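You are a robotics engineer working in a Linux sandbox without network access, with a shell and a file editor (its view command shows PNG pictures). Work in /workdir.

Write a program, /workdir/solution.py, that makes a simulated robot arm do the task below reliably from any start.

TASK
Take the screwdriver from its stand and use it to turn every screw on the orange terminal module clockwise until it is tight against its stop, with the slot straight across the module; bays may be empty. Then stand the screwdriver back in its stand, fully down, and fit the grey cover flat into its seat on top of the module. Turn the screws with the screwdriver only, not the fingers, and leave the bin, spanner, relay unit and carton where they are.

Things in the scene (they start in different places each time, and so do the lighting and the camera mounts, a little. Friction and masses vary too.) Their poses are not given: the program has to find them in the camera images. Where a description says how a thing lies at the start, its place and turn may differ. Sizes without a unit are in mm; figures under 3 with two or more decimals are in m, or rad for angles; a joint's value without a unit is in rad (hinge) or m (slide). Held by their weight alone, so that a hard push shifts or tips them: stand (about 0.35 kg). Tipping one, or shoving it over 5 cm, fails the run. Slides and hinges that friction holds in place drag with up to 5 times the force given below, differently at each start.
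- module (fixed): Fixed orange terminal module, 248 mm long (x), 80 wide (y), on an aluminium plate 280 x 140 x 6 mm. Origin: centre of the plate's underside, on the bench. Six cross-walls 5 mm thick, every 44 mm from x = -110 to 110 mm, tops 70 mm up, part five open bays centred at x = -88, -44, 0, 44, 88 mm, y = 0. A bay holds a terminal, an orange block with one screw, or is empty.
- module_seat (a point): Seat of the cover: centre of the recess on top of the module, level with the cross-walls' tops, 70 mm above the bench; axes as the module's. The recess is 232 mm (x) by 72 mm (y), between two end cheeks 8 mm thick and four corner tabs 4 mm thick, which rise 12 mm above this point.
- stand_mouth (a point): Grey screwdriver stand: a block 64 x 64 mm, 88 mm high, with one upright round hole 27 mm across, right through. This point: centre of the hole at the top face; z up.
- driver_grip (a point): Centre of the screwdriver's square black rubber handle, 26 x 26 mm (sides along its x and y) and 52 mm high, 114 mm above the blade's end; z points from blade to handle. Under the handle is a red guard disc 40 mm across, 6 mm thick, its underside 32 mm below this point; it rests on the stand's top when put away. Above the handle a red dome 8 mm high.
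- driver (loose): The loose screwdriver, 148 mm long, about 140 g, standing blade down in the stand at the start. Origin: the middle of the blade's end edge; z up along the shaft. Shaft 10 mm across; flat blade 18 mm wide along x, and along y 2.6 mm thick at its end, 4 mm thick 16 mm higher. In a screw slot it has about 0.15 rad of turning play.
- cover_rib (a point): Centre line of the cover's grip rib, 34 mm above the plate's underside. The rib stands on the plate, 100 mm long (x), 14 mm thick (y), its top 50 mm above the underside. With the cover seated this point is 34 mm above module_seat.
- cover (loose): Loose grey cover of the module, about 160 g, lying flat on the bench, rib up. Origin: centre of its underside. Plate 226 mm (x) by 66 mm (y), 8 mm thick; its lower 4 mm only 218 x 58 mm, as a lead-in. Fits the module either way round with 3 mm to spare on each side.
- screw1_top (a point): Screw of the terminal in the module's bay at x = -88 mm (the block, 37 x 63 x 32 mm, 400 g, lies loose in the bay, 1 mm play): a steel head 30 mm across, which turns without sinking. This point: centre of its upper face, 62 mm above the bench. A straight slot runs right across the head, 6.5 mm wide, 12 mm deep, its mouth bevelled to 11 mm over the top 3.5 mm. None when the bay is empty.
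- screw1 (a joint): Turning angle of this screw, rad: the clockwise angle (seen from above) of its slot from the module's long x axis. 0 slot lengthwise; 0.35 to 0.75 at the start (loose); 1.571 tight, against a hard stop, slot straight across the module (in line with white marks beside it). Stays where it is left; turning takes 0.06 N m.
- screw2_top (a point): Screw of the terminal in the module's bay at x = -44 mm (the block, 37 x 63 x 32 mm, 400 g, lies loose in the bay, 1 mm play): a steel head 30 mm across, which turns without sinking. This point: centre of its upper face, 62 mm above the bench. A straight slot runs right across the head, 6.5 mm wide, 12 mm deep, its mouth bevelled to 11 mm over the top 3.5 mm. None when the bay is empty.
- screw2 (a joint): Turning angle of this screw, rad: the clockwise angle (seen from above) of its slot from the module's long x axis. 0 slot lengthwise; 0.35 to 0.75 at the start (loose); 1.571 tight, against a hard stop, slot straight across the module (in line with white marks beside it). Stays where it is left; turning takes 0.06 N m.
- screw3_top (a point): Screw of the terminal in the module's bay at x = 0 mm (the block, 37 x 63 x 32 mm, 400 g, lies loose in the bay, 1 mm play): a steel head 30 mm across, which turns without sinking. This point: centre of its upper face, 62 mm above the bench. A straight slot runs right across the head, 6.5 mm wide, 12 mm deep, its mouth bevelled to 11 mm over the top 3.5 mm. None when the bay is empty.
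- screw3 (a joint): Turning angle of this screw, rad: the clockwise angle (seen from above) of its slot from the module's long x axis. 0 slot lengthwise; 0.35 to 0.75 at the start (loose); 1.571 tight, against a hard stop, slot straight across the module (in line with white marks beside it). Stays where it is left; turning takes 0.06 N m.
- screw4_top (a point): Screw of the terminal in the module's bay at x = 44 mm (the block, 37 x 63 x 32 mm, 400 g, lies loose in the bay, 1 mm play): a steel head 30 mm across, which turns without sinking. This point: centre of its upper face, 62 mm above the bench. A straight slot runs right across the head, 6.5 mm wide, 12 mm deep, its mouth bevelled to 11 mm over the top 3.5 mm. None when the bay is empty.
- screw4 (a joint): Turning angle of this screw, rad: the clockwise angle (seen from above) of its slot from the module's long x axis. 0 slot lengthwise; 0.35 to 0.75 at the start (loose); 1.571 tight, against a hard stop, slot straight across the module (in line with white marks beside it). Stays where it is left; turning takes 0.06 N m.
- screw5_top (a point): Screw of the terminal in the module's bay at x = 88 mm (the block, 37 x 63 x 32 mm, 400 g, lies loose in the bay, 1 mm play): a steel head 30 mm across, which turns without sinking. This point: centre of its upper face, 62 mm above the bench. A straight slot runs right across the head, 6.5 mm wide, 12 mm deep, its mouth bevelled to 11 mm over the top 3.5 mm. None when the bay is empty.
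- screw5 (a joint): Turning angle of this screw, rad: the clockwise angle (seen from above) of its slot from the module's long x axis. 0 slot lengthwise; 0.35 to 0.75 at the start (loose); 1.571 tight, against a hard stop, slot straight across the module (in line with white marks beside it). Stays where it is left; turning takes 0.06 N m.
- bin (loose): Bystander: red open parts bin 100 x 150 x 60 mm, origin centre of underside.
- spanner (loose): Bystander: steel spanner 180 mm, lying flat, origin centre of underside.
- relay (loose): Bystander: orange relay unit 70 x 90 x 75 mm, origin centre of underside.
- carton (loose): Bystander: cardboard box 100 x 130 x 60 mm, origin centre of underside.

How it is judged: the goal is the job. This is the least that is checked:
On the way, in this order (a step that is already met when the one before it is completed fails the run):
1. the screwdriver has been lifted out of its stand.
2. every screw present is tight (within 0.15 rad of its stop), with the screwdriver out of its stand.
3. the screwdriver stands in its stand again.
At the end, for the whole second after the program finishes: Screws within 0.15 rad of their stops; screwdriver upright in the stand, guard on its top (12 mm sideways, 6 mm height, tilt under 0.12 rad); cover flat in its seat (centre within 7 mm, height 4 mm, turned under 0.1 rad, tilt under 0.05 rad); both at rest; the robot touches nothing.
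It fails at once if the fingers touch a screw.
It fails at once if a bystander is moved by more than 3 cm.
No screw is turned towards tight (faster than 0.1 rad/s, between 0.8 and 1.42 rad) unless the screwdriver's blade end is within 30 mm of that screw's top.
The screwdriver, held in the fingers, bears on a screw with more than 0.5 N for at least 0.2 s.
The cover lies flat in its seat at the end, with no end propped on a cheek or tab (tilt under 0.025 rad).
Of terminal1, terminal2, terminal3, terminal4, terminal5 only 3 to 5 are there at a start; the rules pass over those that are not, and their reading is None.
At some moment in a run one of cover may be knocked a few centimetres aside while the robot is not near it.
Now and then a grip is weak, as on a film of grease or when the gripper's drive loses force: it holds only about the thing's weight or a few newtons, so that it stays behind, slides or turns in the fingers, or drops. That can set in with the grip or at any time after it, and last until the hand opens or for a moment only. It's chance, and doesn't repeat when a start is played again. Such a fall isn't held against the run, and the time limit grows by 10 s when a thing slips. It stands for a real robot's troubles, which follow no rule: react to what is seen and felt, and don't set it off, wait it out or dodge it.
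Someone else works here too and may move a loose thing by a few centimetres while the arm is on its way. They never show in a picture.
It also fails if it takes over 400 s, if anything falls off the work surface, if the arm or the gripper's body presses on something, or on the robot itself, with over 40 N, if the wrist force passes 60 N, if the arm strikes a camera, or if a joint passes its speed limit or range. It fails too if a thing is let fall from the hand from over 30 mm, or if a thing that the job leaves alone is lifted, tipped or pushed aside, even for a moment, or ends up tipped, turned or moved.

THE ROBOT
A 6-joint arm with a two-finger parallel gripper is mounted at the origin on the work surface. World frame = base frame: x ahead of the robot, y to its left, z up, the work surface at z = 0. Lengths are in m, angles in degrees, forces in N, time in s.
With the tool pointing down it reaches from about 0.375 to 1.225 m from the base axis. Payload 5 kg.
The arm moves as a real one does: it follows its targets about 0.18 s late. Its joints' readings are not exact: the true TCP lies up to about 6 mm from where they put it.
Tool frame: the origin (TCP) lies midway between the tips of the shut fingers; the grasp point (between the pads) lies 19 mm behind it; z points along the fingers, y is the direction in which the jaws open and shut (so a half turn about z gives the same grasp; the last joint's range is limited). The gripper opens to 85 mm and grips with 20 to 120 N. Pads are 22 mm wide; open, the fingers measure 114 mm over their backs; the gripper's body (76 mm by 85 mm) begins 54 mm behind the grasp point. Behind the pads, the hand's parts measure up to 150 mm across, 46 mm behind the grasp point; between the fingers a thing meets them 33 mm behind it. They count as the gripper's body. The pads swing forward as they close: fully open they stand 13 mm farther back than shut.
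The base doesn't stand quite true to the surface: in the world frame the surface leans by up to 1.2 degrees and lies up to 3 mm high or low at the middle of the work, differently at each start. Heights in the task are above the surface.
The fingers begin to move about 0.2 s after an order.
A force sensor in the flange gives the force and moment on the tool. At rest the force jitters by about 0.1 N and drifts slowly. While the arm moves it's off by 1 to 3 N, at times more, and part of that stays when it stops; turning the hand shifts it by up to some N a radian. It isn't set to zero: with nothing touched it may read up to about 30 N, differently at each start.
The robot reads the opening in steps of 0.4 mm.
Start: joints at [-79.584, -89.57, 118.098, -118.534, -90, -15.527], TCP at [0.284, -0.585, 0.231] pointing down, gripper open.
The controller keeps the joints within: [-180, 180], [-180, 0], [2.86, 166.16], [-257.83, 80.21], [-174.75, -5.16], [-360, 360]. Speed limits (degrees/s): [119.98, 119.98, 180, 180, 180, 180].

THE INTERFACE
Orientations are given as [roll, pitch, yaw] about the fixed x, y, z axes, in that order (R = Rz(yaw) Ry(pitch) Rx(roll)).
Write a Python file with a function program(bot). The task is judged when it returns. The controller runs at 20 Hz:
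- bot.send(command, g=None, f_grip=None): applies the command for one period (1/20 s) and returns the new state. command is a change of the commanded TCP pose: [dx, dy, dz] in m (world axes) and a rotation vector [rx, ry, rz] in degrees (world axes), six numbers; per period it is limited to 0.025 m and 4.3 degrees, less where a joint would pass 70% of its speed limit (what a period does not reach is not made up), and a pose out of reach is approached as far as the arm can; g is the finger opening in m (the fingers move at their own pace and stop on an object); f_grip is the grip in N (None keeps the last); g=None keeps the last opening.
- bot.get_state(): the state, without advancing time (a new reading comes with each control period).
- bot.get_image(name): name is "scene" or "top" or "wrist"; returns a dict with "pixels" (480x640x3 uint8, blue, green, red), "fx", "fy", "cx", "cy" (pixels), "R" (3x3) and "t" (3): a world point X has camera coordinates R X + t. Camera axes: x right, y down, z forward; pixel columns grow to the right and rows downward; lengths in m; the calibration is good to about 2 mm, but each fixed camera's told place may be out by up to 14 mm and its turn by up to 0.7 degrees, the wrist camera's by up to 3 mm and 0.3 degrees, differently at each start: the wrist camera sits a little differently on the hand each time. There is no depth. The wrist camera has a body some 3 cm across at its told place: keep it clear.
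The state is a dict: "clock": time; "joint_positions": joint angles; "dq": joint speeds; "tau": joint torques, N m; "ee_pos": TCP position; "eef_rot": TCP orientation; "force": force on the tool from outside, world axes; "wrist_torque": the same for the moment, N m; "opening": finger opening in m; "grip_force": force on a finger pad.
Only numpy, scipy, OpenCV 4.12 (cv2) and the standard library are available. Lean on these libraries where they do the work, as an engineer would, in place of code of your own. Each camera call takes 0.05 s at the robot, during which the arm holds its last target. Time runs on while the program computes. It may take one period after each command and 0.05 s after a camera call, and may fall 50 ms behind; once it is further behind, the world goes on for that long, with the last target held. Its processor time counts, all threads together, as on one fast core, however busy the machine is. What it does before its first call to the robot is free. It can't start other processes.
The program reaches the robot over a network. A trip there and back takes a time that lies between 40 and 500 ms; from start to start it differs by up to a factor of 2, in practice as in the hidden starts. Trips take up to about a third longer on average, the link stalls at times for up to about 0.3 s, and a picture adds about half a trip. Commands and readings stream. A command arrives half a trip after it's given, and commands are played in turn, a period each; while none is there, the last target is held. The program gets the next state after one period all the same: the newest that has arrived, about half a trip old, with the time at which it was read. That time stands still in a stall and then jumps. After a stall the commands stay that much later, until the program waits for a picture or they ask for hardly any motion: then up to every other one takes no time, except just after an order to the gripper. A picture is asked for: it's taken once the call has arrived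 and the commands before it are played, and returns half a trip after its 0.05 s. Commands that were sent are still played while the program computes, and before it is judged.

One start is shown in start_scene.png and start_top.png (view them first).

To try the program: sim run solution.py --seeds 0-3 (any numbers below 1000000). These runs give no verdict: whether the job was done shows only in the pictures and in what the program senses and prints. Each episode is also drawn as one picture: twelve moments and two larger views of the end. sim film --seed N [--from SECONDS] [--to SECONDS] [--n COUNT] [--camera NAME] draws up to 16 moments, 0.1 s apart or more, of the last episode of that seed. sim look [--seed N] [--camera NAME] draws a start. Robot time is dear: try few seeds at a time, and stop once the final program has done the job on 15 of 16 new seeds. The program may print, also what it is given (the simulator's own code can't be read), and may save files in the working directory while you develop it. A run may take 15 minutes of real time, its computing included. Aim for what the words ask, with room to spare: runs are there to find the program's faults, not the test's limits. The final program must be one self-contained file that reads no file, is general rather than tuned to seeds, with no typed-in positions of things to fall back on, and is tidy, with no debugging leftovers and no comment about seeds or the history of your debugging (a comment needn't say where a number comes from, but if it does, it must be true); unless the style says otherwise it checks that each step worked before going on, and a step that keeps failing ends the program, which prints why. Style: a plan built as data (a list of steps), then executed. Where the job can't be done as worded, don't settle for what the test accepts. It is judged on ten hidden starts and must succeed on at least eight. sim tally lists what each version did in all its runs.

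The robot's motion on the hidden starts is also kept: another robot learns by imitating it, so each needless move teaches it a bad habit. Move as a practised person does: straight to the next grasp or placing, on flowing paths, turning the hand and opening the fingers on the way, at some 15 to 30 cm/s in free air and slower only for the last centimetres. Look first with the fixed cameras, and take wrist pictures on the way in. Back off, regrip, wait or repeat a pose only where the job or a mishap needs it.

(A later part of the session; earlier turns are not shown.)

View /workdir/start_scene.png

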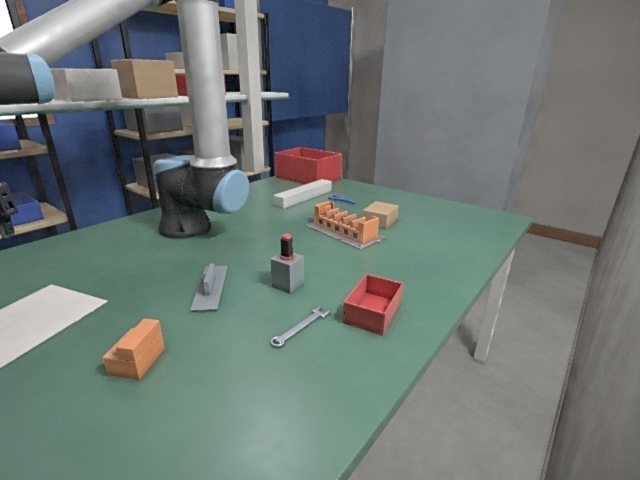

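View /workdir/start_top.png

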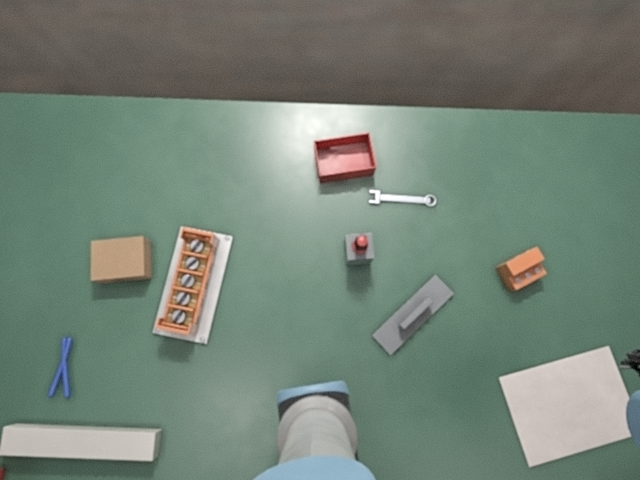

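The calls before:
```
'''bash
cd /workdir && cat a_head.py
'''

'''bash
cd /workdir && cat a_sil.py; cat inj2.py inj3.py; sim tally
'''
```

```text
"""Tighten the screws of a terminal module, put the screwdriver back and fit the cover.

The top camera gives rough places.  On the way in to each thing a wrist picture is matched
to an edge model of it; the wrist camera's mount is corrected from the gripper's own outline.
The job is a list of steps (see PLAN).  A step checks its own result and, on a mishap, names
the steps that put things right.  Poses are 4x4 matrices in metres; models are written in mm.
"""
from collections import Counter, namedtuple
from itertools import permutations, product

import cv2
import numpy as np
from numpy.linalg import inv, norm
from scipy.optimize import minimize
from scipy.spatial.transform import Rotation

MM = 1e-3
DEG = np.pi / 180
PERIOD = 0.05


# ---------------------------------------------------------------- geometry

def pose(p=(0, 0, 0), yaw=0.0, rotvec=None):
    T = np.eye(4)
    T[:3, :3] = Rotation.from_rotvec((0, 0, yaw) if rotvec is None else rotvec).as_matrix()
    T[:3, 3] = p
    return T


def up(height):
    return pose((0, 0, height))


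def about(point, T):
    """The motion T, taken about a point."""
    return pose(point) @ T @ inv(pose(point))


def apply(T, X):
    return np.asarray(X) @ T[:3, :3].T + T[:3, 3]


def yaw_of(T):
    return np.arctan2(T[1, 0], T[0, 0])


def rotvec_of(T):
    return Rotation.from_matrix(T[:3, :3]).as_rotvec()


def tilt_of(T):
    return np.arccos(np.clip(T[2, 2], -1, 1))


def wrap(angle, period=2 * np.pi):
    return (angle + period / 2) % period - period / 2


def turned_towards(T, yaw, period):
    """Of the poses that look the same as T, the one whose heading is nearest to yaw."""
    return T @ pose(yaw=period * np.round(wrap(yaw - yaw_of(T)) / period))


def at_height(T, z):
    return up(z - T[2, 3]) @ T


def between(A, B, share):
    return pose(A[:3, 3] + share * (B[:3, 3] - A[:3, 3])) @ pose(rotvec=share * rotvec_of(B @ inv(A))) \
        @ pose(rotvec=rotvec_of(A))


def span(half, step):
    return np.arange(-int(half / step), int(half / step) + 1) * step


DOWN = pose(rotvec=(np.pi, 0, 0))


# ---------------------------------------------------------------- edge models

def line(a, b, step=4.0):
    """Edge samples, each a row of position and direction."""
    a, b = np.array(a, float), np.array(b, float)
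    n = max(2, int(norm(b - a) / step))
    u = (np.arange(n)[:, None] + 0.5) / n
    return np.hstack([(a + u * (b - a)) * MM, np.tile((b - a) / norm(b - a), (n, 1))])


def outline(hx, hy, z, step=4.0):
    corners = [(hx, hy, z), (-hx, hy, z), (-hx, -hy, z), (hx, -hy, z)]
    return np.vstack([line(corners[i - 1], corners[i], step) for i in range(4)])


def arc(r, z, n=32, start=-180, end=180):
    a = (start + (np.arange(n) + 0.5) * (end - start) / n) * DEG
    c, s, o = np.cos(a), np.sin(a), np.zeros(n)
    return np.column_stack([r * c * MM, r * s * MM, o + z * MM, -s, c, o])


def box(x, y, z):
    return np.sort(np.array([x, y, z], float), axis=1).T * MM


def hidden(X, eye, boxes, margin):
    """Which points have one of the boxes between them and the eye."""
    d = (eye - X)[:, None] + 1e-12
    a = (boxes[None, :, 0] - margin - X[:, None]) / d
    b = (boxes[None, :, 1] + margin - X[:, None]) / d
    near, far = np.minimum(a, b).max(2), np.maximum(a, b).min(2)
    return ((near < far) & (far > 0) & (near < 1)).any(1)


class Model:
    """Edges to match, the boxes that can hide them, and the point a fit turns about.

    A grey thing can be as bright as the green bench, so for it greenness counts extra.
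    """

    def __init__(self, edges, boxes=(), pivot=(0, 0, 0), grey=False):
        self.channels = np.array([1, 1, 1, grey], np.float32)
        self.edges = np.vstack(edges)
        self.boxes = np.array(boxes).reshape(-1, 2, 3)
        self.pivot = np.array(pivot) * MM


def module_model():
    edges = [outline(139.4, 69.4, 6, 6)]
    boxes = [box((-139, 139), (-69, 69), (0, 6)), box((-124, 124), (-40, 40), (0, 40))]
    for x in range(-110, 111, 44):
        boxes.append(box((x - 2.5, x + 2.5), (-36, 36), (0, 70)))
        edges += [line((x + side, -30, 70), (x + side, 30, 70), 6) for side in (-2.5, 2.5)]
    for s in (-1, 1):
        boxes.append(box((116 * s, 124 * s), (-40, 40), (0, 82)))
        edges += [line((x * s, -y, 82), (x * s, y, 82), 3) for x, y in ((124, 40), (116, 36))]
        for t in (-1, 1):
            boxes.append(box((100 * s, 124 * s), (36 * t, 40 * t), (0, 82)))
            edges += [line((102 * s, y * t, 82), (x * s, y * t, 82), 2.5) for x, y in ((124, 40), (116, 36))]
    return Model(edges, boxes, (0, 0, 62))


def hand_boxes(opening):
    h = opening / MM / 2
    boxes = [box((-40, 12), (-80, 80), (-110, -73))]
    for s in (-1, 1):
        boxes += [box((-12, 12), (s * (h - 1), s * (h + 12)), (-45, 1)),
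                  box((-18, 18), (s * (h - 4), s * (h + 50)), (-70, -40)),
                  box((-20, 20), (s * (h - 10), s * (h + 50)), (-110, -66))]
    return np.array(boxes)


MODULE = module_model()
SCREW = Model([arc(14.8, 0, 40)])
STAND_BLOCK = box((-32, 32), (-32, 32), (0, 88))
STAND = Model([outline(32, 32, 88, 3)], [STAND_BLOCK, box((-13, 13), (-13, 13), (94, 152))], (0, 0, 88), True)
EMPTY_STAND = Model([STAND.edges, arc(13.5, 88, 24)], [STAND_BLOCK], (0, 0, 88), True)
COVER_BOXES = [box((-113, 113), (-33, 33), (4, 8)), box((-50, 50), (-7, 7), (8, 50))]
COVER_ENDS = Model([line((s * x, -y, z), (s * x, y, z), step) for s in (-1, 1)
                    for x, y, z, step in ((113, 31, 8, 2), (50, 5.5, 50, 1))], COVER_BOXES, (0, 0, 34), True)
COVER = Model([COVER_ENDS.edges] + [line((-x, s * y, z), (x, s * y, z), 5) for s in (-1, 1)
                                    for x, y, z in ((113, 33, 8), (50, 7, 50))], COVER_BOXES, (0, 0, 34), True)
DRIVER_BOXES = np.array([box((-20, 20), (-20, 20), (82, 88)), box((-13, 13), (-13, 13), (88, 148)),
                         box((-5, 5), (-5, 5), (16, 82)), box((-9, 9), (-2, 2), (0, 16))])
HANDLE_FOOT = Model([line((12, -8, 88.5), (12, 8, 88.5), 0.7)], pivot=(0, 0, 88))

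# The wrist camera's nominal place on the hand, and the gripper's outline at the opening OPEN.
MOUNT = pose((0.08383, 0.0178, -0.14253), rotvec=(0, -19.126 * DEG, 0)) @ pose(yaw=np.pi / 2)
GRIPPER = Model([line(s[:3], s[3:], 1) for s in (
    (11, -30.9, -4.5, 11, -25.6, -4.6), (9, -24.3, -4.6, -9, -25.6, -1.0),
    (-11, -25.6, -4.7, -11, -25.5, -35.8), (11, 25.9, -4.7, 11, 30.6, -5.0),
    (6.5, 33.3, -6.6, 6.5, 36.6, -7.0), (6.5, 38.3, -14.9, 6.5, 38.4, -32.7),
    (6.5, -38.8, -17.7, 6.5, -38.7, -31.0), (13.5, -55.4, -54.5, 13.5, -58.2, -66.2),
    (13.5, 56.1, -55.2, 13.5, 61.6, -78.9), (6.5, -48.7, -44.3, 6.5, -43.6, -42.5),
    (6.5, 41.4, -41.5, 6.5, 46.4, -43.7), (12, -13.7, -72.4, 12, -6.4, -72.6),
    (12, 7.8, -72.4, 12, 14.3, -72.3), (19.5, 19.3, -67.5, 19.5, 15.7, -77.3),
    (-10, -28.0, -43.2, -10, -24.8, -51.5), (13.5, -52.0, -48.7, 13.5, -49.3, -48.3),
    (13.5, 49.1, -48.5, 13.5, 51.6, -48.8))], pivot=MOUNT[:3, 3] / MM)

BAYS = (-0.088, -0.044, 0.0, 0.044, 0.088)
SCREW_TOP = 0.062
SEAT = 0.070
STAND_TOP = 0.088
GUARD = 0.082                    # the guard's underside, above the blade's end
STOWED = up(STAND_TOP - GUARD)   # the screwdriver in the stand's frame
OPEN = 0.050


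# ---------------------------------------------------------------- pictures

def chroma(pixels):
    """Greenness, red over green and green over blue, free of brightness."""
    b, g, r = np.moveaxis(pixels[..., :3].astype(np.float32), -1, 0)
    total = b + g + r + 30
    return (g - (r + b) / 2) / total, (r - g) / total, (g - b) / total


class View:
    """A picture with its camera.  screens lists (pose, boxes) of things in the way."""

    def __init__(self, image):
        self.pixels = image["pixels"]
        self.K = np.array([[image["fx"], 0, image["cx"]], [0, image["fy"], image["cy"]], [0, 0, 1.0]])
        self.E = np.eye(4)
        self.E[:3, :3], self.E[:3, 3] = image["R"], image["t"]
        # Blue, green, red and, amplified, greenness.
        channels = np.vstack([np.eye(3), (-1.5, 3, -1.5)])
        self.smooth = cv2.GaussianBlur(cv2.transform(self.pixels.astype(np.float32), channels), (0, 0), 0.7)
        self.screens = []
        self.hand = None
        self.field = None

    def eye(self, T):
        return inv(self.E @ T)[:3, 3]

    def project(self, X, T):
        p = apply(self.E @ T, X) @ self.K.T
        return p[..., :2] / p[..., 2:]

    def sample(self, uv):
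        return cv2.remap(self.smooth, uv.astype(np.float32), None, cv2.INTER_CUBIC, borderMode=cv2.BORDER_REPLICATE)

    def plan(self, T, n, cell):
        """The xy plane of T as an n x n map, and the function that turns a map pixel into a pose."""
        A = np.array([[cell, 0, -cell * (n - 1) / 2], [0, cell, -cell * (n - 1) / 2], [0, 0, 0], [0, 0, 1]])
        pixels = cv2.warpPerspective(self.pixels, self.K @ (self.E @ T)[:3] @ A, (n, n),
                                     flags=cv2.INTER_LINEAR | cv2.WARP_INVERSE_MAP)
        return pixels, lambda uv, yaw=0.0: T @ pose(A[:3] @ (*uv, 1), yaw)

    def visible(self, X, T, boxes=()):
        uv = self.project(X, T)
        seen = (uv > 4).all(1) & (uv < np.array(self.pixels.shape[1::-1]) - 5).all(1)
        if len(boxes):
            seen &= ~hidden(X, self.eye(T), boxes, -0.2 * MM)
        for S, screen in self.screens:
            seen &= ~hidden(apply(inv(S) @ T, X), self.eye(S), screen, 1.5 * MM)
        return seen

    def edges(self, model, T):
        """The visible edge samples, with their pixels and their normals in the picture."""
        e = model.edges[self.visible(model.edges[:, :3], T, model.boxes)]
        uv = self.project(e[:, :3], T)
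        along = self.project(e[:, :3] + 1e-4 * e[:, 3:], T) - uv
        return e[:, :3], uv, along[:, ::-1] * (1, -1) / norm(along, axis=1, keepdims=True)

    def directions(self):
        """Edge direction at each pixel, as a doubled angle and nearly free of contrast."""
        if self.field is None:
            gx, gy = (cv2.Sobel(self.smooth, cv2.CV_32F, *d, scale=1 / 8) for d in ((1, 0), (0, 1)))
            xx, yy, xy = (cv2.transform(a * b, np.ones((1, 4))) for a, b in ((gx, gx), (gy, gy), (gx, gy)))
            self.field = cv2.GaussianBlur(cv2.merge([xx - yy, 2 * xy]) / (xx + yy + 60)[..., None], (0, 0), 1.2)
        return self.field

    def search(self, model, poses, xs, ys, zs):
        """Of the poses, each shifted over a grid, the one whose edges agree best with the picture."""
        shifts = np.stack(np.meshgrid(xs, ys, zs), -1).reshape(-1, 3)
        best, best_score = poses[0], -np.inf
        for T in poses:
            X, _, n = self.edges(model, T)
            if len(X) < 10:
                continue
            X, n = X[::len(X) // 100 + 1], n[::len(X) // 100 + 1]
            P = self.K @ (self.E @ T)[:3]
            a, b = (X @ P[:, :3].T + P[:, 3]).astype(np.float32), (shifts @ P[:, :3].T).astype(np.float32)
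            u, v, w = (b[:, k, None] + a[None, :, k] for k in range(3))
            found = cv2.remap(self.directions(), u / w, v / w, cv2.INTER_NEAREST)
            wanted = np.column_stack([n[:, 0] ** 2 - n[:, 1] ** 2, 2 * n[:, 0] * n[:, 1]]).astype(np.float32)
            score = found.reshape(len(shifts), -1) @ wanted.ravel() / len(X)
            if score.max() > best_score:
                best, best_score = T @ pose(shifts[score.argmax()]), score.max()
        return best

    def fit(self, model, T, shift, turn, radii=(7, 5, 3, 2, 2)):
        """Pull the model's edges onto the picture's.

        shift (mm) and turn (degrees) say how far the pose may be from T along each of its axes.
        Returns the pose and the share of visible edge samples that then lie on an edge.
        """
        sigma = np.r_[np.multiply(shift, MM), np.multiply(turn, DEG)]
        before, after = T @ pose(model.pivot), pose(-model.pivot)

        def moved(x):
            return before @ pose(x[:3], rotvec=x[3:]) @ after

        x = np.zeros(6)
        for radius in radii:
            X, uv, n = self.edges(model, moved(x))
            if len(X) < 8:
                return T, 0.0
            s = span(radius + 1, 0.5)
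            profile = self.sample(uv[:, None] + s[:, None] * n[:, None])
            g = norm((profile[:, 2:] - profile[:, :-2]) * model.channels, axis=2)
            peak = (g[:, 1:-1] >= g[:, :-2]) & (g[:, 1:-1] > g[:, 2:])
            k = (peak * np.sqrt(g[:, 1:-1]) * np.exp(-0.5 * (s[2:-2] / radius) ** 2)).argmax(1)
            i = np.arange(len(X))
            low, mid, high = g[i, k], g[i, k + 1], g[i, k + 2]
            found = peak[i, k] & (mid > 5)
            offset = s[k + 2] + found * 0.25 * (high - low) / np.maximum(2 * mid - low - high, 1e-6)
            J = np.column_stack([((self.project(X, moved(x + 1e-5 * d)) - uv) * n).sum(1) / 1e-5 for d in np.eye(6)])
            dx = np.zeros(6)
            for _ in range(4):
                w = found * np.minimum(mid / 20, 1) / (1 + ((J @ dx - offset) / (0.3 * radius)) ** 2)
                dx = np.linalg.solve((J.T * w) @ J + np.diag(sigma ** -2), (J.T * w) @ offset - x / sigma ** 2)
            x += dx
        return moved(x), np.mean(found & (np.abs(J @ dx - offset) < 1))


def turns(T, half, step):
    return [T @ pose(yaw=a * DEG) for a in span(half, step)]


# ---------------------------------------------------------------- rough places, from the top camera

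WORK_AREA = pose((0.6, 0, 0))    # centre of the mapped part of the bench
WORK_SIZE = 1.2


def work_mask(n):
    """The part of a map of the work area that the arm can reach."""
    x, y = np.meshgrid(*[np.linspace(-WORK_SIZE / 2, WORK_SIZE / 2, n)] * 2)
    x += WORK_AREA[0, 3]
    return ((x > 0.25) & (x < 1.0) & (np.hypot(x, y) > 0.33)).astype(np.uint8)


def spot_module(view):
    """The orange blob of the module's size."""
    cell, n = 3 * MM, 400
    pixels, place = view.plan(WORK_AREA @ up(SEAT), n, cell)
    _, red, yellow = chroma(pixels)
    orange = cv2.morphologyEx(((red > 0.07) & (yellow > 0.04)) * work_mask(n), cv2.MORPH_CLOSE, np.ones((3, 3)))
    best, best_error = None, 0.06
    for contour in cv2.findContours(orange, cv2.RETR_EXTERNAL, cv2.CHAIN_APPROX_SIMPLE)[0]:
        centre, size, angle = cv2.minAreaRect(contour)
        error = abs(max(size) * cell - 0.25) + abs(min(size) * cell - 0.085)
        if error < best_error:
            best_error = error
            best = place(centre, wrap((angle + 90 * (size[0] < size[1])) * DEG, np.pi)) @ up(-SEAT)
    return best


def spot_stand(view, near=None):
    """The small red spot of the screwdriver's guard and dome, in the work area or near a pose."""
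    n, height = 400 if near is None else 70, 0.12
    pixels, place = view.plan((WORK_AREA if near is None else near) @ up(height), n, 3 * MM)
    mask = work_mask(n) if near is None else np.pad(np.ones((n - 30, n - 30), np.uint8), 15)
    _, red, yellow = chroma(pixels)
    red = np.clip(red - 2 * np.abs(yellow), 0, 0.15)
    _, score, _, centre = cv2.minMaxLoc(1.5 * cv2.blur(red, (9, 9)) - 2.5 * cv2.blur(red, (25, 25)), mask)
    return place(centre) @ up(-height) if score > 0.04 else None


def spot_cover(view):
    """The grey rectangle of the cover's size with coloured bench on all four sides."""
    n, height = 240, 0.008
    pixels, place = view.plan(WORK_AREA @ up(height), n, 5 * MM)
    green, red, _ = chroma(pixels)
    bench = np.clip(cv2.dilate(cv2.blur(green, (5, 5)), np.ones((17, 17))), 0.02, 0.07)   # paler in glare
    grey, mask = np.clip(1 - np.sqrt(green ** 2 + 0.3 * red ** 2) / bench, 0, 1), work_mask(n)
    best, best_score = None, 0.25
    for angle in range(0, 180, 6):
        M = cv2.getRotationMatrix2D((n / 2, n / 2), angle, 1)
        g = cv2.warpAffine(grey, M, (n, n), borderValue=1)
        third, side, end = cv2.blur(g, (15, 11)), cv2.blur(g, (45, 3)), cv2.blur(g, (3, 13))
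        inside = np.min([np.roll(third, k, 1) for k in (-14, 0, 14)], 0)
        around = np.array([np.roll(side, 9, 0), np.roll(side, -9, 0), np.roll(end, 25, 1), np.roll(end, -25, 1)])
        _, score, _, centre = cv2.minMaxLoc(inside - (around.mean(0) + around.max(0)) / 2,
                                            cv2.warpAffine(mask, M, (n, n)))
        if score > best_score:
            best, best_score = place(cv2.invertAffineTransform(M) @ (*centre, 1), angle * DEG) @ up(-height), score
    return best


# ---------------------------------------------------------------- exact poses, from the wrist camera

def camera_mount(view):
    """The wrist camera's true place on the hand, from where the gripper shows in its picture."""
    T = view.search(GRIPPER, [view.hand], span(5 * MM, 0.5 * MM), span(5 * MM, 0.5 * MM), span(4 * MM, 2 * MM))
    T, quality = view.fit(GRIPPER, T, (2, 2, 2), (0.17, 0.17, 0.17), (3, 2, 2))
    return inv(view.E @ T) if quality > 0.6 else None


def find_module(view, guess):
    grid = span(0.035, 2.5 * MM)
    T = view.search(MODULE, turns(guess, 2, 2), grid, grid, span(0.0125, 4 * MM))
    rolls = [T @ about((0, 0, SEAT), pose(rotvec=(a * DEG, 0, 0))) for a in (-1.2, 0, 1.2)]
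    T, quality = max((view.fit(MODULE, U, (20, 20, 20), (2, 2, 5)) for U in rolls), key=lambda fit: fit[1])
    return T if quality > 0.6 else None


def find_stand(view, guess):
    """The stand with the screwdriver in it, from a rough guess."""
    spot = spot_stand(view, guess)
    if spot is None:
        return None
    grid = span(0.012, 1.5 * MM)
    fits = [view.fit(STAND, view.search(STAND, turns(spot @ up(z), 44, 4), grid, grid, [0.0]),
                     (20, 20, 20), (0.5, 0.5, 10), (4, 3, 2, 2)) for z in (-0.009, 0, 0.009)]
    T, quality = max(fits, key=lambda fit: fit[1])
    return T if quality > 0.5 else None


def find_stand_again(view, stand, model):
    """The stand, which may have been moved over the bench."""
    T, quality = view.fit(model, stand, (2, 2, 0.1), (0.05, 0.05, 1), (3, 2, 2))
    if quality < 0.6:
        grid = span(0.05, 2 * MM)
        moved = view.search(model, turns(stand, 44, 4), grid, grid, [0.0])
        T, quality = max((T, quality), view.fit(model, moved, (5, 5, 0.1), (0.05, 0.05, 5)), key=lambda fit: fit[1])
    return T if quality > 0.45 else None


def fit_cover_to(view, T, shift, turn, radii=(5, 3, 2, 2)):
    """Fit the cover.  Its ends must agree as well as its long sides, and its top must not be orange."""
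    T, quality = view.fit(COVER, T, shift, turn, radii)
    top = outline(109, 29, 8)[:, :3]
    top = top[view.visible(top, T)]
    if not len(top) or np.mean(chroma(view.sample(view.project(top[None], T)))[1] > 0.08) > 0.06:
        return T, 0.0
    return T, min(quality, view.fit(COVER_ENDS, T, [0.05] * 3, [0.01] * 3, (2,))[1] + 0.2)


def find_cover(view, guess, reach, spin, on_module=False):
    """The cover near a guess, flat on the bench or askew on the module, and how well it matches."""
    rise, lean = (0.0065, 3) if on_module else (0.0125, 0.3)
    grid, near = span(reach, 3 * MM), span(6 * MM, 1.5 * MM)
    T = view.search(COVER, turns(guess, spin, 3), grid, grid, [0.0])
    T = view.search(COVER, turns(T, 2, 1), near, near, span(rise, 3 * MM))
    T = view.search(COVER_ENDS, [T], span(0.06, MM), [0.0], [0.0])
    return fit_cover_to(view, T, (20, 20, rise / MM), (lean, lean, 5))


def cover_is_seated(view, module):
    """A seated cover lies flat within the recess and leaves the orange rim around it in sight."""
    seat = module @ up(SEAT)
    cover, quality = fit_cover_to(view, seat, (2, 2, 1), (0.1, 0.1, 0.5), (4, 3, 2, 2))
    rims = [line((118.5 * s, -30, 82), (118.5 * s, 30, 82)) for s in (-1, 1)]
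    rims += [line((102 * s, 38.5 * t, 82), (114 * s, 38.5 * t, 82), 2) for s in (-1, 1) for t in (-1, 1)]
    for rim in rims:
        X = rim[view.visible(rim[:, :3], module), :3]
        if len(X) > 3 and np.median(chroma(view.sample(view.project(X[None], module)))[1]) < 0.04:
            return False
    return quality > 0.5 and np.abs((inv(seat) @ cover)[:2, 3]).max() < 3.5 * MM


def find_held_cover(view, held):
    """The cover's pose in the hand, or None.  Between the pads it can only slide and swing."""
    T, quality = fit_cover_to(view, view.hand @ held, (2, 0.5, 1), (0.2, 0.5, 0.3))
    if quality < 0.8:
        swings = [view.hand @ held @ about(COVER.pivot, pose(rotvec=(0, a * DEG, 0))) for a in span(30, 1.5)]
        slid = view.search(COVER, swings, span(0.035, MM), [0.0], span(0.015, MM) - 0.012)
        T, quality = max((T, quality), fit_cover_to(view, slid, (3, 0.5, 3), (0.2, 3, 0.3)), key=lambda fit: fit[1])
    return inv(view.hand) @ T if quality > 0.6 else None


Screw = namedtuple("Screw", "offset angle")   # in the module's frame; angle of the slot, clockwise


def read_bay(view, module, x):
    """A Screw, None for an empty bay, or False if too little of the bay shows."""
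    top = module @ pose((x, 0, SCREW_TOP))
    grid = np.stack(np.meshgrid(span(11 * MM, 0.5 * MM), span(11 * MM, 0.5 * MM), [0.0]), -1)[:, :, 0]
    disc = norm(grid, axis=2) < 10.5 * MM
    seen = disc & view.visible(grid.reshape(-1, 3), top, MODULE.boxes - (x, 0, SCREW_TOP)).reshape(disc.shape)
    if seen.sum() < 0.45 * disc.sum():
        return False
    if np.median(chroma(view.sample(view.project(grid, top)))[1][seen]) > 0.07:
        return None
    top, _ = view.fit(SCREW, top, (0.3, 0.3, 0.01), (0.01, 0.01, 0.01), (2, 2))
    grey = view.sample(view.project(grid, top))[seen, 1]
    # The slot's direction is the one along which the head's brightness varies least.
    angles = np.arange(0, 180, 1) * DEG
    across = np.outer(np.sin(angles), grid[seen][:, 0]) + np.outer(np.cos(angles), grid[seen][:, 1])
    bands = np.round(across / (0.5 * MM)).astype(int) + 24
    spread = [np.sum(np.bincount(b, grey) ** 2 / np.maximum(np.bincount(b), 1)) for b in bands]
    angle = angles[np.argmax(sum(np.roll(spread, k) for k in range(-2, 3)))]
    return Screw((inv(module) @ top)[:3, 3], wrap(angle - np.pi / 4, np.pi) + np.pi / 4)
```

```text

# ---------------------------------------------------------------- the screwdriver in any pose, by its red parts

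HANDLE_CENTRE = np.array([0, 0, 0.114])
# Convex parts as (points, whether red), sized as their colour shows in a picture: guard, handle and dome.
DRIVER_PARTS = [
    (np.vstack([arc(r, z, 24)[:, :3] for r, z in ((17.7, 82.5), (18.5, 85), (17.7, 88))]), True),
    (np.array([(i * a, j * b, z) for z in (88.5, 139) for a, b in ((11.2, 9.2), (9.2, 11.2))
               for i in (-1, 1) for j in (-1, 1)]) * MM, False),
    (np.vstack([arc(r, z, 24)[:, :3] for r, z in ((12.8, 141), (12.8, 143.4), (10, 146.6), (5, 148.5))]), True)]


def red_map(view):
    """Red but not orange, from 0 to 255."""
    _, red, yellow = chroma(view.smooth)
    return (255 * np.clip((red - 3 * np.maximum(yellow, 0) - 0.04) / 0.1, 0, 1)).astype(np.uint8)


class RedMatch:
    """Compares the screwdriver's red parts, drawn at a pose, with the part of a picture around T."""

    def __init__(self, view, T, margin):
        uv = view.project(np.vstack([points for points, _ in DRIVER_PARTS]), T)
        size = np.array(view.pixels.shape[1::-1])
        self.corner = np.clip(uv.min(0) - margin, 0, size - 10).astype(int)
        end = np.clip(uv.max(0) + margin, self.corner + 10, size).astype(int)
        self.view = view
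        self.red = red_map(view)[self.corner[1]:end[1], self.corner[0]:end[0]].copy()
        self.covered = np.zeros_like(self.red)

    def fill(self, canvas, points, T, value):
        uv = np.clip(self.view.project(points, T) - self.corner, -2000, 2000)
        cv2.fillConvexPoly(canvas, cv2.convexHull((uv * 16).astype(np.int32)), value, cv2.LINE_AA, 4)

    def ignore(self, points, T):
        self.fill(self.covered, points, T, 255)
        self.red = cv2.subtract(self.red, self.covered)

    def draw(self, T):
        canvas, eye = np.zeros_like(self.red), self.view.eye(T)[2]
        for points, red in sorted(DRIVER_PARTS, key=lambda part: -max(part[0][0, 2] - eye, eye - part[0][-1, 2])):
            self.fill(canvas, points, T, 255 * red)
        return cv2.subtract(canvas, self.covered)

    def cost(self, T):
        return cv2.norm(self.draw(T), self.red, cv2.NORM_L2SQR) / 255 ** 2

    def share(self, T):
        """The share of the drawn red that is red in the picture."""
        drawn = self.draw(T) > 127
        return np.mean(self.red[drawn] > 127) if drawn.any() else 0.0


def descend(cost, start, steps):
    start = np.array(start, float)
    simplex = np.vstack([start, start + np.diag(steps)])
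    return minimize(cost, start, method="Nelder-Mead",
                    options={"initial_simplex": simplex, "xatol": 0.05, "fatol": 0.5, "maxfev": 100 * len(start)}).x


def find_standing_driver(view, stand):
    """The screwdriver in the stand, with the turn of its square handle, or None."""
    home = stand @ STOWED
    match = RedMatch(view, home, 25)

    def moved(x):
        return home @ pose((x[0] * MM, x[1] * MM, 0), x[2] * DEG)

    def cost(x):
        return match.cost(moved(x))

    x, y, _ = min(product(span(9, 3), span(9, 3), [20]), key=cost)
    x, y, _ = descend(cost, (x, y, 20), (2, 2, 20))
    T = moved(descend(cost, min(((x, y, turn) for turn in range(0, 90, 5)), key=cost), (0.5, 0.5, 4)))
    if match.share(T) < 0.6:
        return None
    # The line where the handle's nearest face meets the guard gives the turn more exactly.
    eye = apply(T, view.eye(T)) - T[:3, 3]
    face = turned_towards(T, np.arctan2(eye[1], eye[0]), np.pi / 2)
    return view.fit(HANDLE_FOOT, face, (1, 0.01, 0.01), (0.01, 0.01, 10), (2, 1.5, 1.5))[0]


def find_held_driver(view, held, loose=False):
    """The screwdriver's pose in the hand, or None.  Between the pads it can only slide and swing.

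    With loose, its place across the pads is not taken as known either.
    """
    match = RedMatch(view, view.hand @ held, 70)
    for side in (-1, 1):   # the fingers
        match.ignore(np.array([(11, side * y, z) for y in (12, 45) for z in (-70, -1)]) * MM, view.hand)
    centre = apply(held, HANDLE_CENTRE)

    def moved(x):
        across, along, swing = x
        shift = held[:3, 2] * along + np.cross((0, 1, 0), held[:3, 2]) * across
        return pose(shift * MM) @ about(centre, pose(rotvec=(0, swing * DEG, 0))) @ held

    def cost(x):
        return match.cost(view.hand @ moved(x)) + (0.5 if loose else 30) * x[0] ** 2

    start = (0, 0, 0)
    if loose or match.share(view.hand @ held) < 0.8:
        start = min(((0, along, swing) for along in range(-42, 10, 3) for swing in range(-40, 41, 5)), key=cost)
    found = moved(descend(cost, descend(cost, start, (1, 3, 3)), (0.5, 1, 1)))
    return found if match.share(view.hand @ found) > 0.6 else None


def red_rays(view):
    """Lines of sight to the small red patches of a picture."""
    red = cv2.morphologyEx((red_map(view) > 127).astype(np.uint8), cv2.MORPH_CLOSE, np.ones((5, 5)))
    _, _, stats, centres = cv2.connectedComponentsWithStats(red)
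    rays = [inv(view.K @ view.E[:3, :3]) @ (*centre, 1) for centre, (_, _, w, h, area) in zip(centres[1:], stats[1:])
            if area > 20 and max(w, h) < 90]
    return [ray / norm(ray) for ray in rays]


def driver_along(centre, axis):
    """The screwdriver with its handle at centre and its z along axis; its x is the side that faces up."""
    z = axis / norm(axis)
    y = np.cross(z, (0.02, 0, 1))
    y /= norm(y)
    T = np.eye(4)
    T[:3, :3], T[:3, 3] = np.column_stack([np.cross(y, z), y, z]), centre
    return T @ pose(-HANDLE_CENTRE)


def fit_free_driver(views, T):
    """Match the screwdriver to several pictures; returns its pose and the worst picture's agreement."""
    matches = [RedMatch(view, T, 25) for view in views]
    centre, axis = apply(T, HANDLE_CENTRE), T[:3, 2]

    def moved(x):
        return driver_along(centre + x[:3] * MM, axis + T[:3, :2] @ x[3:] * DEG)

    x = np.zeros(5)
    for step in (4, 1.5):
        x = descend(lambda x: sum(match.cost(moved(x)) for match in matches), x, [step] * 5)
    return moved(x), min(match.share(moved(x)) for match in matches)


def find_free_driver(first, second):
    """The screwdriver lying anywhere: two red patches as far apart as guard and dome, in both pictures."""
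    a, b = first.eye(np.eye(4)), second.eye(np.eye(4))
    points = []
    for u, v in product(red_rays(first), red_rays(second)):
        s, t = np.linalg.lstsq(np.column_stack([u, -v]), b - a, rcond=None)[0]
        if norm(a + s * u - b - t * v) < 8 * MM and -0.03 < a[2] + s * u[2] < 0.22:
            points.append((a + s * u + b + t * v) / 2)
    fits = [fit_free_driver((first, second), driver_along((guard + dome) / 2, dome - guard))
            for guard, dome in permutations(points, 2) if 0.04 < norm(dome - guard) < 0.08]
    T, quality = max(fits, key=lambda fit: fit[1], default=(None, 0))
    return T if quality > 0.55 else None


def blade_lies_crosswise(view, driver):
    """Seen face on, the blade shows a glinting shoulder on each side of the shaft; edge on, only one."""
    def glint(point):
        spots = view.project(np.array(point) * MM, driver) + np.mgrid[-3:4, -3:4].reshape(2, -1).T
        ring = view.sample(spots[:, None] + 5.5 * arc(1, 0, 12)[:, :2] / MM)[..., 1]
        return (view.sample(spots[:, None])[:, 0, 1] - np.percentile(ring, 85, axis=1)).max()

    return min(glint((0, 7, 16)), glint((0, -7, 16))) > max(12, glint((7, 0, 16)))


# fault injection: let go of the screwdriver during the hop to the second screw
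_es=Job.enter_slot; _n=[0]
def es(s,x):
    _n[0]+=1
    if _n[0]==2:
        a=s.arm; om=a.send; k=[0]
        def send(step=np.zeros(6)):
            k[0]+=1
            if k[0]==5: a.order={"g":.085}
            if k[0]==24: a.order={"g":0.0}
            om(step)
        a.send=send
    return _es(s,x)
Job.enter_slot=es

# fault injection: stand the blade on the bench half way to the module, tilted, and let it topple
_gm=Job.go_to_module; _n=[0]
def gm(s):
    _n[0]+=1
    if _n[0]==1:
        a=s.arm; p=s.stand[:3,3]+(-0.13,0,0.002); az=(s.stand[1,3]*1e4)%6.28
        D=pose(p)@pose(rotvec=(0.0,0.0,wrap(az,2*np.pi)*0.8))@pose(rotvec=(0,0.5,0))
        a.move(Leg(s.holding(up(.11)@D)),Leg(s.holding(D),BRISK)); a.release(); a.wait(lambda:False,.6); a.move(Leg(up(.12)@a.target)); a.grip(HANDLE_WIDTH)
    return _gm(s)
Job.go_to_module=gm
version 1, probe0.py: 2 runs, on seeds 1-2; peak wrist force 0 N, highest fall 0 mm, largest shift of a thing to be left alone 0 mm
version 2, probe0.py: 24 runs, on seeds 0-23; peak wrist force 0 N, highest fall 0 mm, largest shift of a thing to be left alone 0 mm
version 3, probe1.py: 2 runs, on seeds 2,5; peak wrist force 2 N, highest fall 0 mm, largest shift of a thing to be left alone 0 mm
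version 4, probe2.py: 2 runs, on seeds 2,7; peak wrist force 25 N, highest fall 0 mm, largest shift of a thing to be left alone 0 mm
version 5, dev.py: 1 runs, on seeds 7; peak wrist force 27 N, highest fall 0 mm, largest shift of a thing to be left alone 0 mm
version 6, dev.py: 2 runs, on seeds 0-1; peak wrist force 73 N, highest fall 0 mm, largest shift of a thing to be left alone 0 mm
version 7, dev.py: 2 runs, on seeds 3-4; peak wrist force 48 N, highest fall 0 mm, largest shift of a thing to be left alone 0 mm
version 8, dev.py: 4 runs, on seeds 1-4; peak wrist force 61 N, highest fall 0 mm, largest shift of a thing to be left alone 0 mm
version 9, dev.py: 8 runs, on seeds 1-2,5-6,8-11; peak wrist force 60 N, highest fall 1 mm, largest shift of a thing to be left alone 0 mm
version 10, dev.py: 2 runs, on seeds 10-11; peak wrist force 40 N, highest fall 14 mm, largest shift of a thing to be left alone 0 mm
version 11, dev.py: 1 runs, on seeds 11; peak wrist force 31 N, highest fall 98 mm, largest shift of a thing to be left alone 0 mm
version 12, dev.py: 2 runs, on seeds 7-8; peak wrist force 69 N, highest fall 147 mm, largest shift of a thing to be left alone 0 mm
The program as it stands hasn't run.
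```

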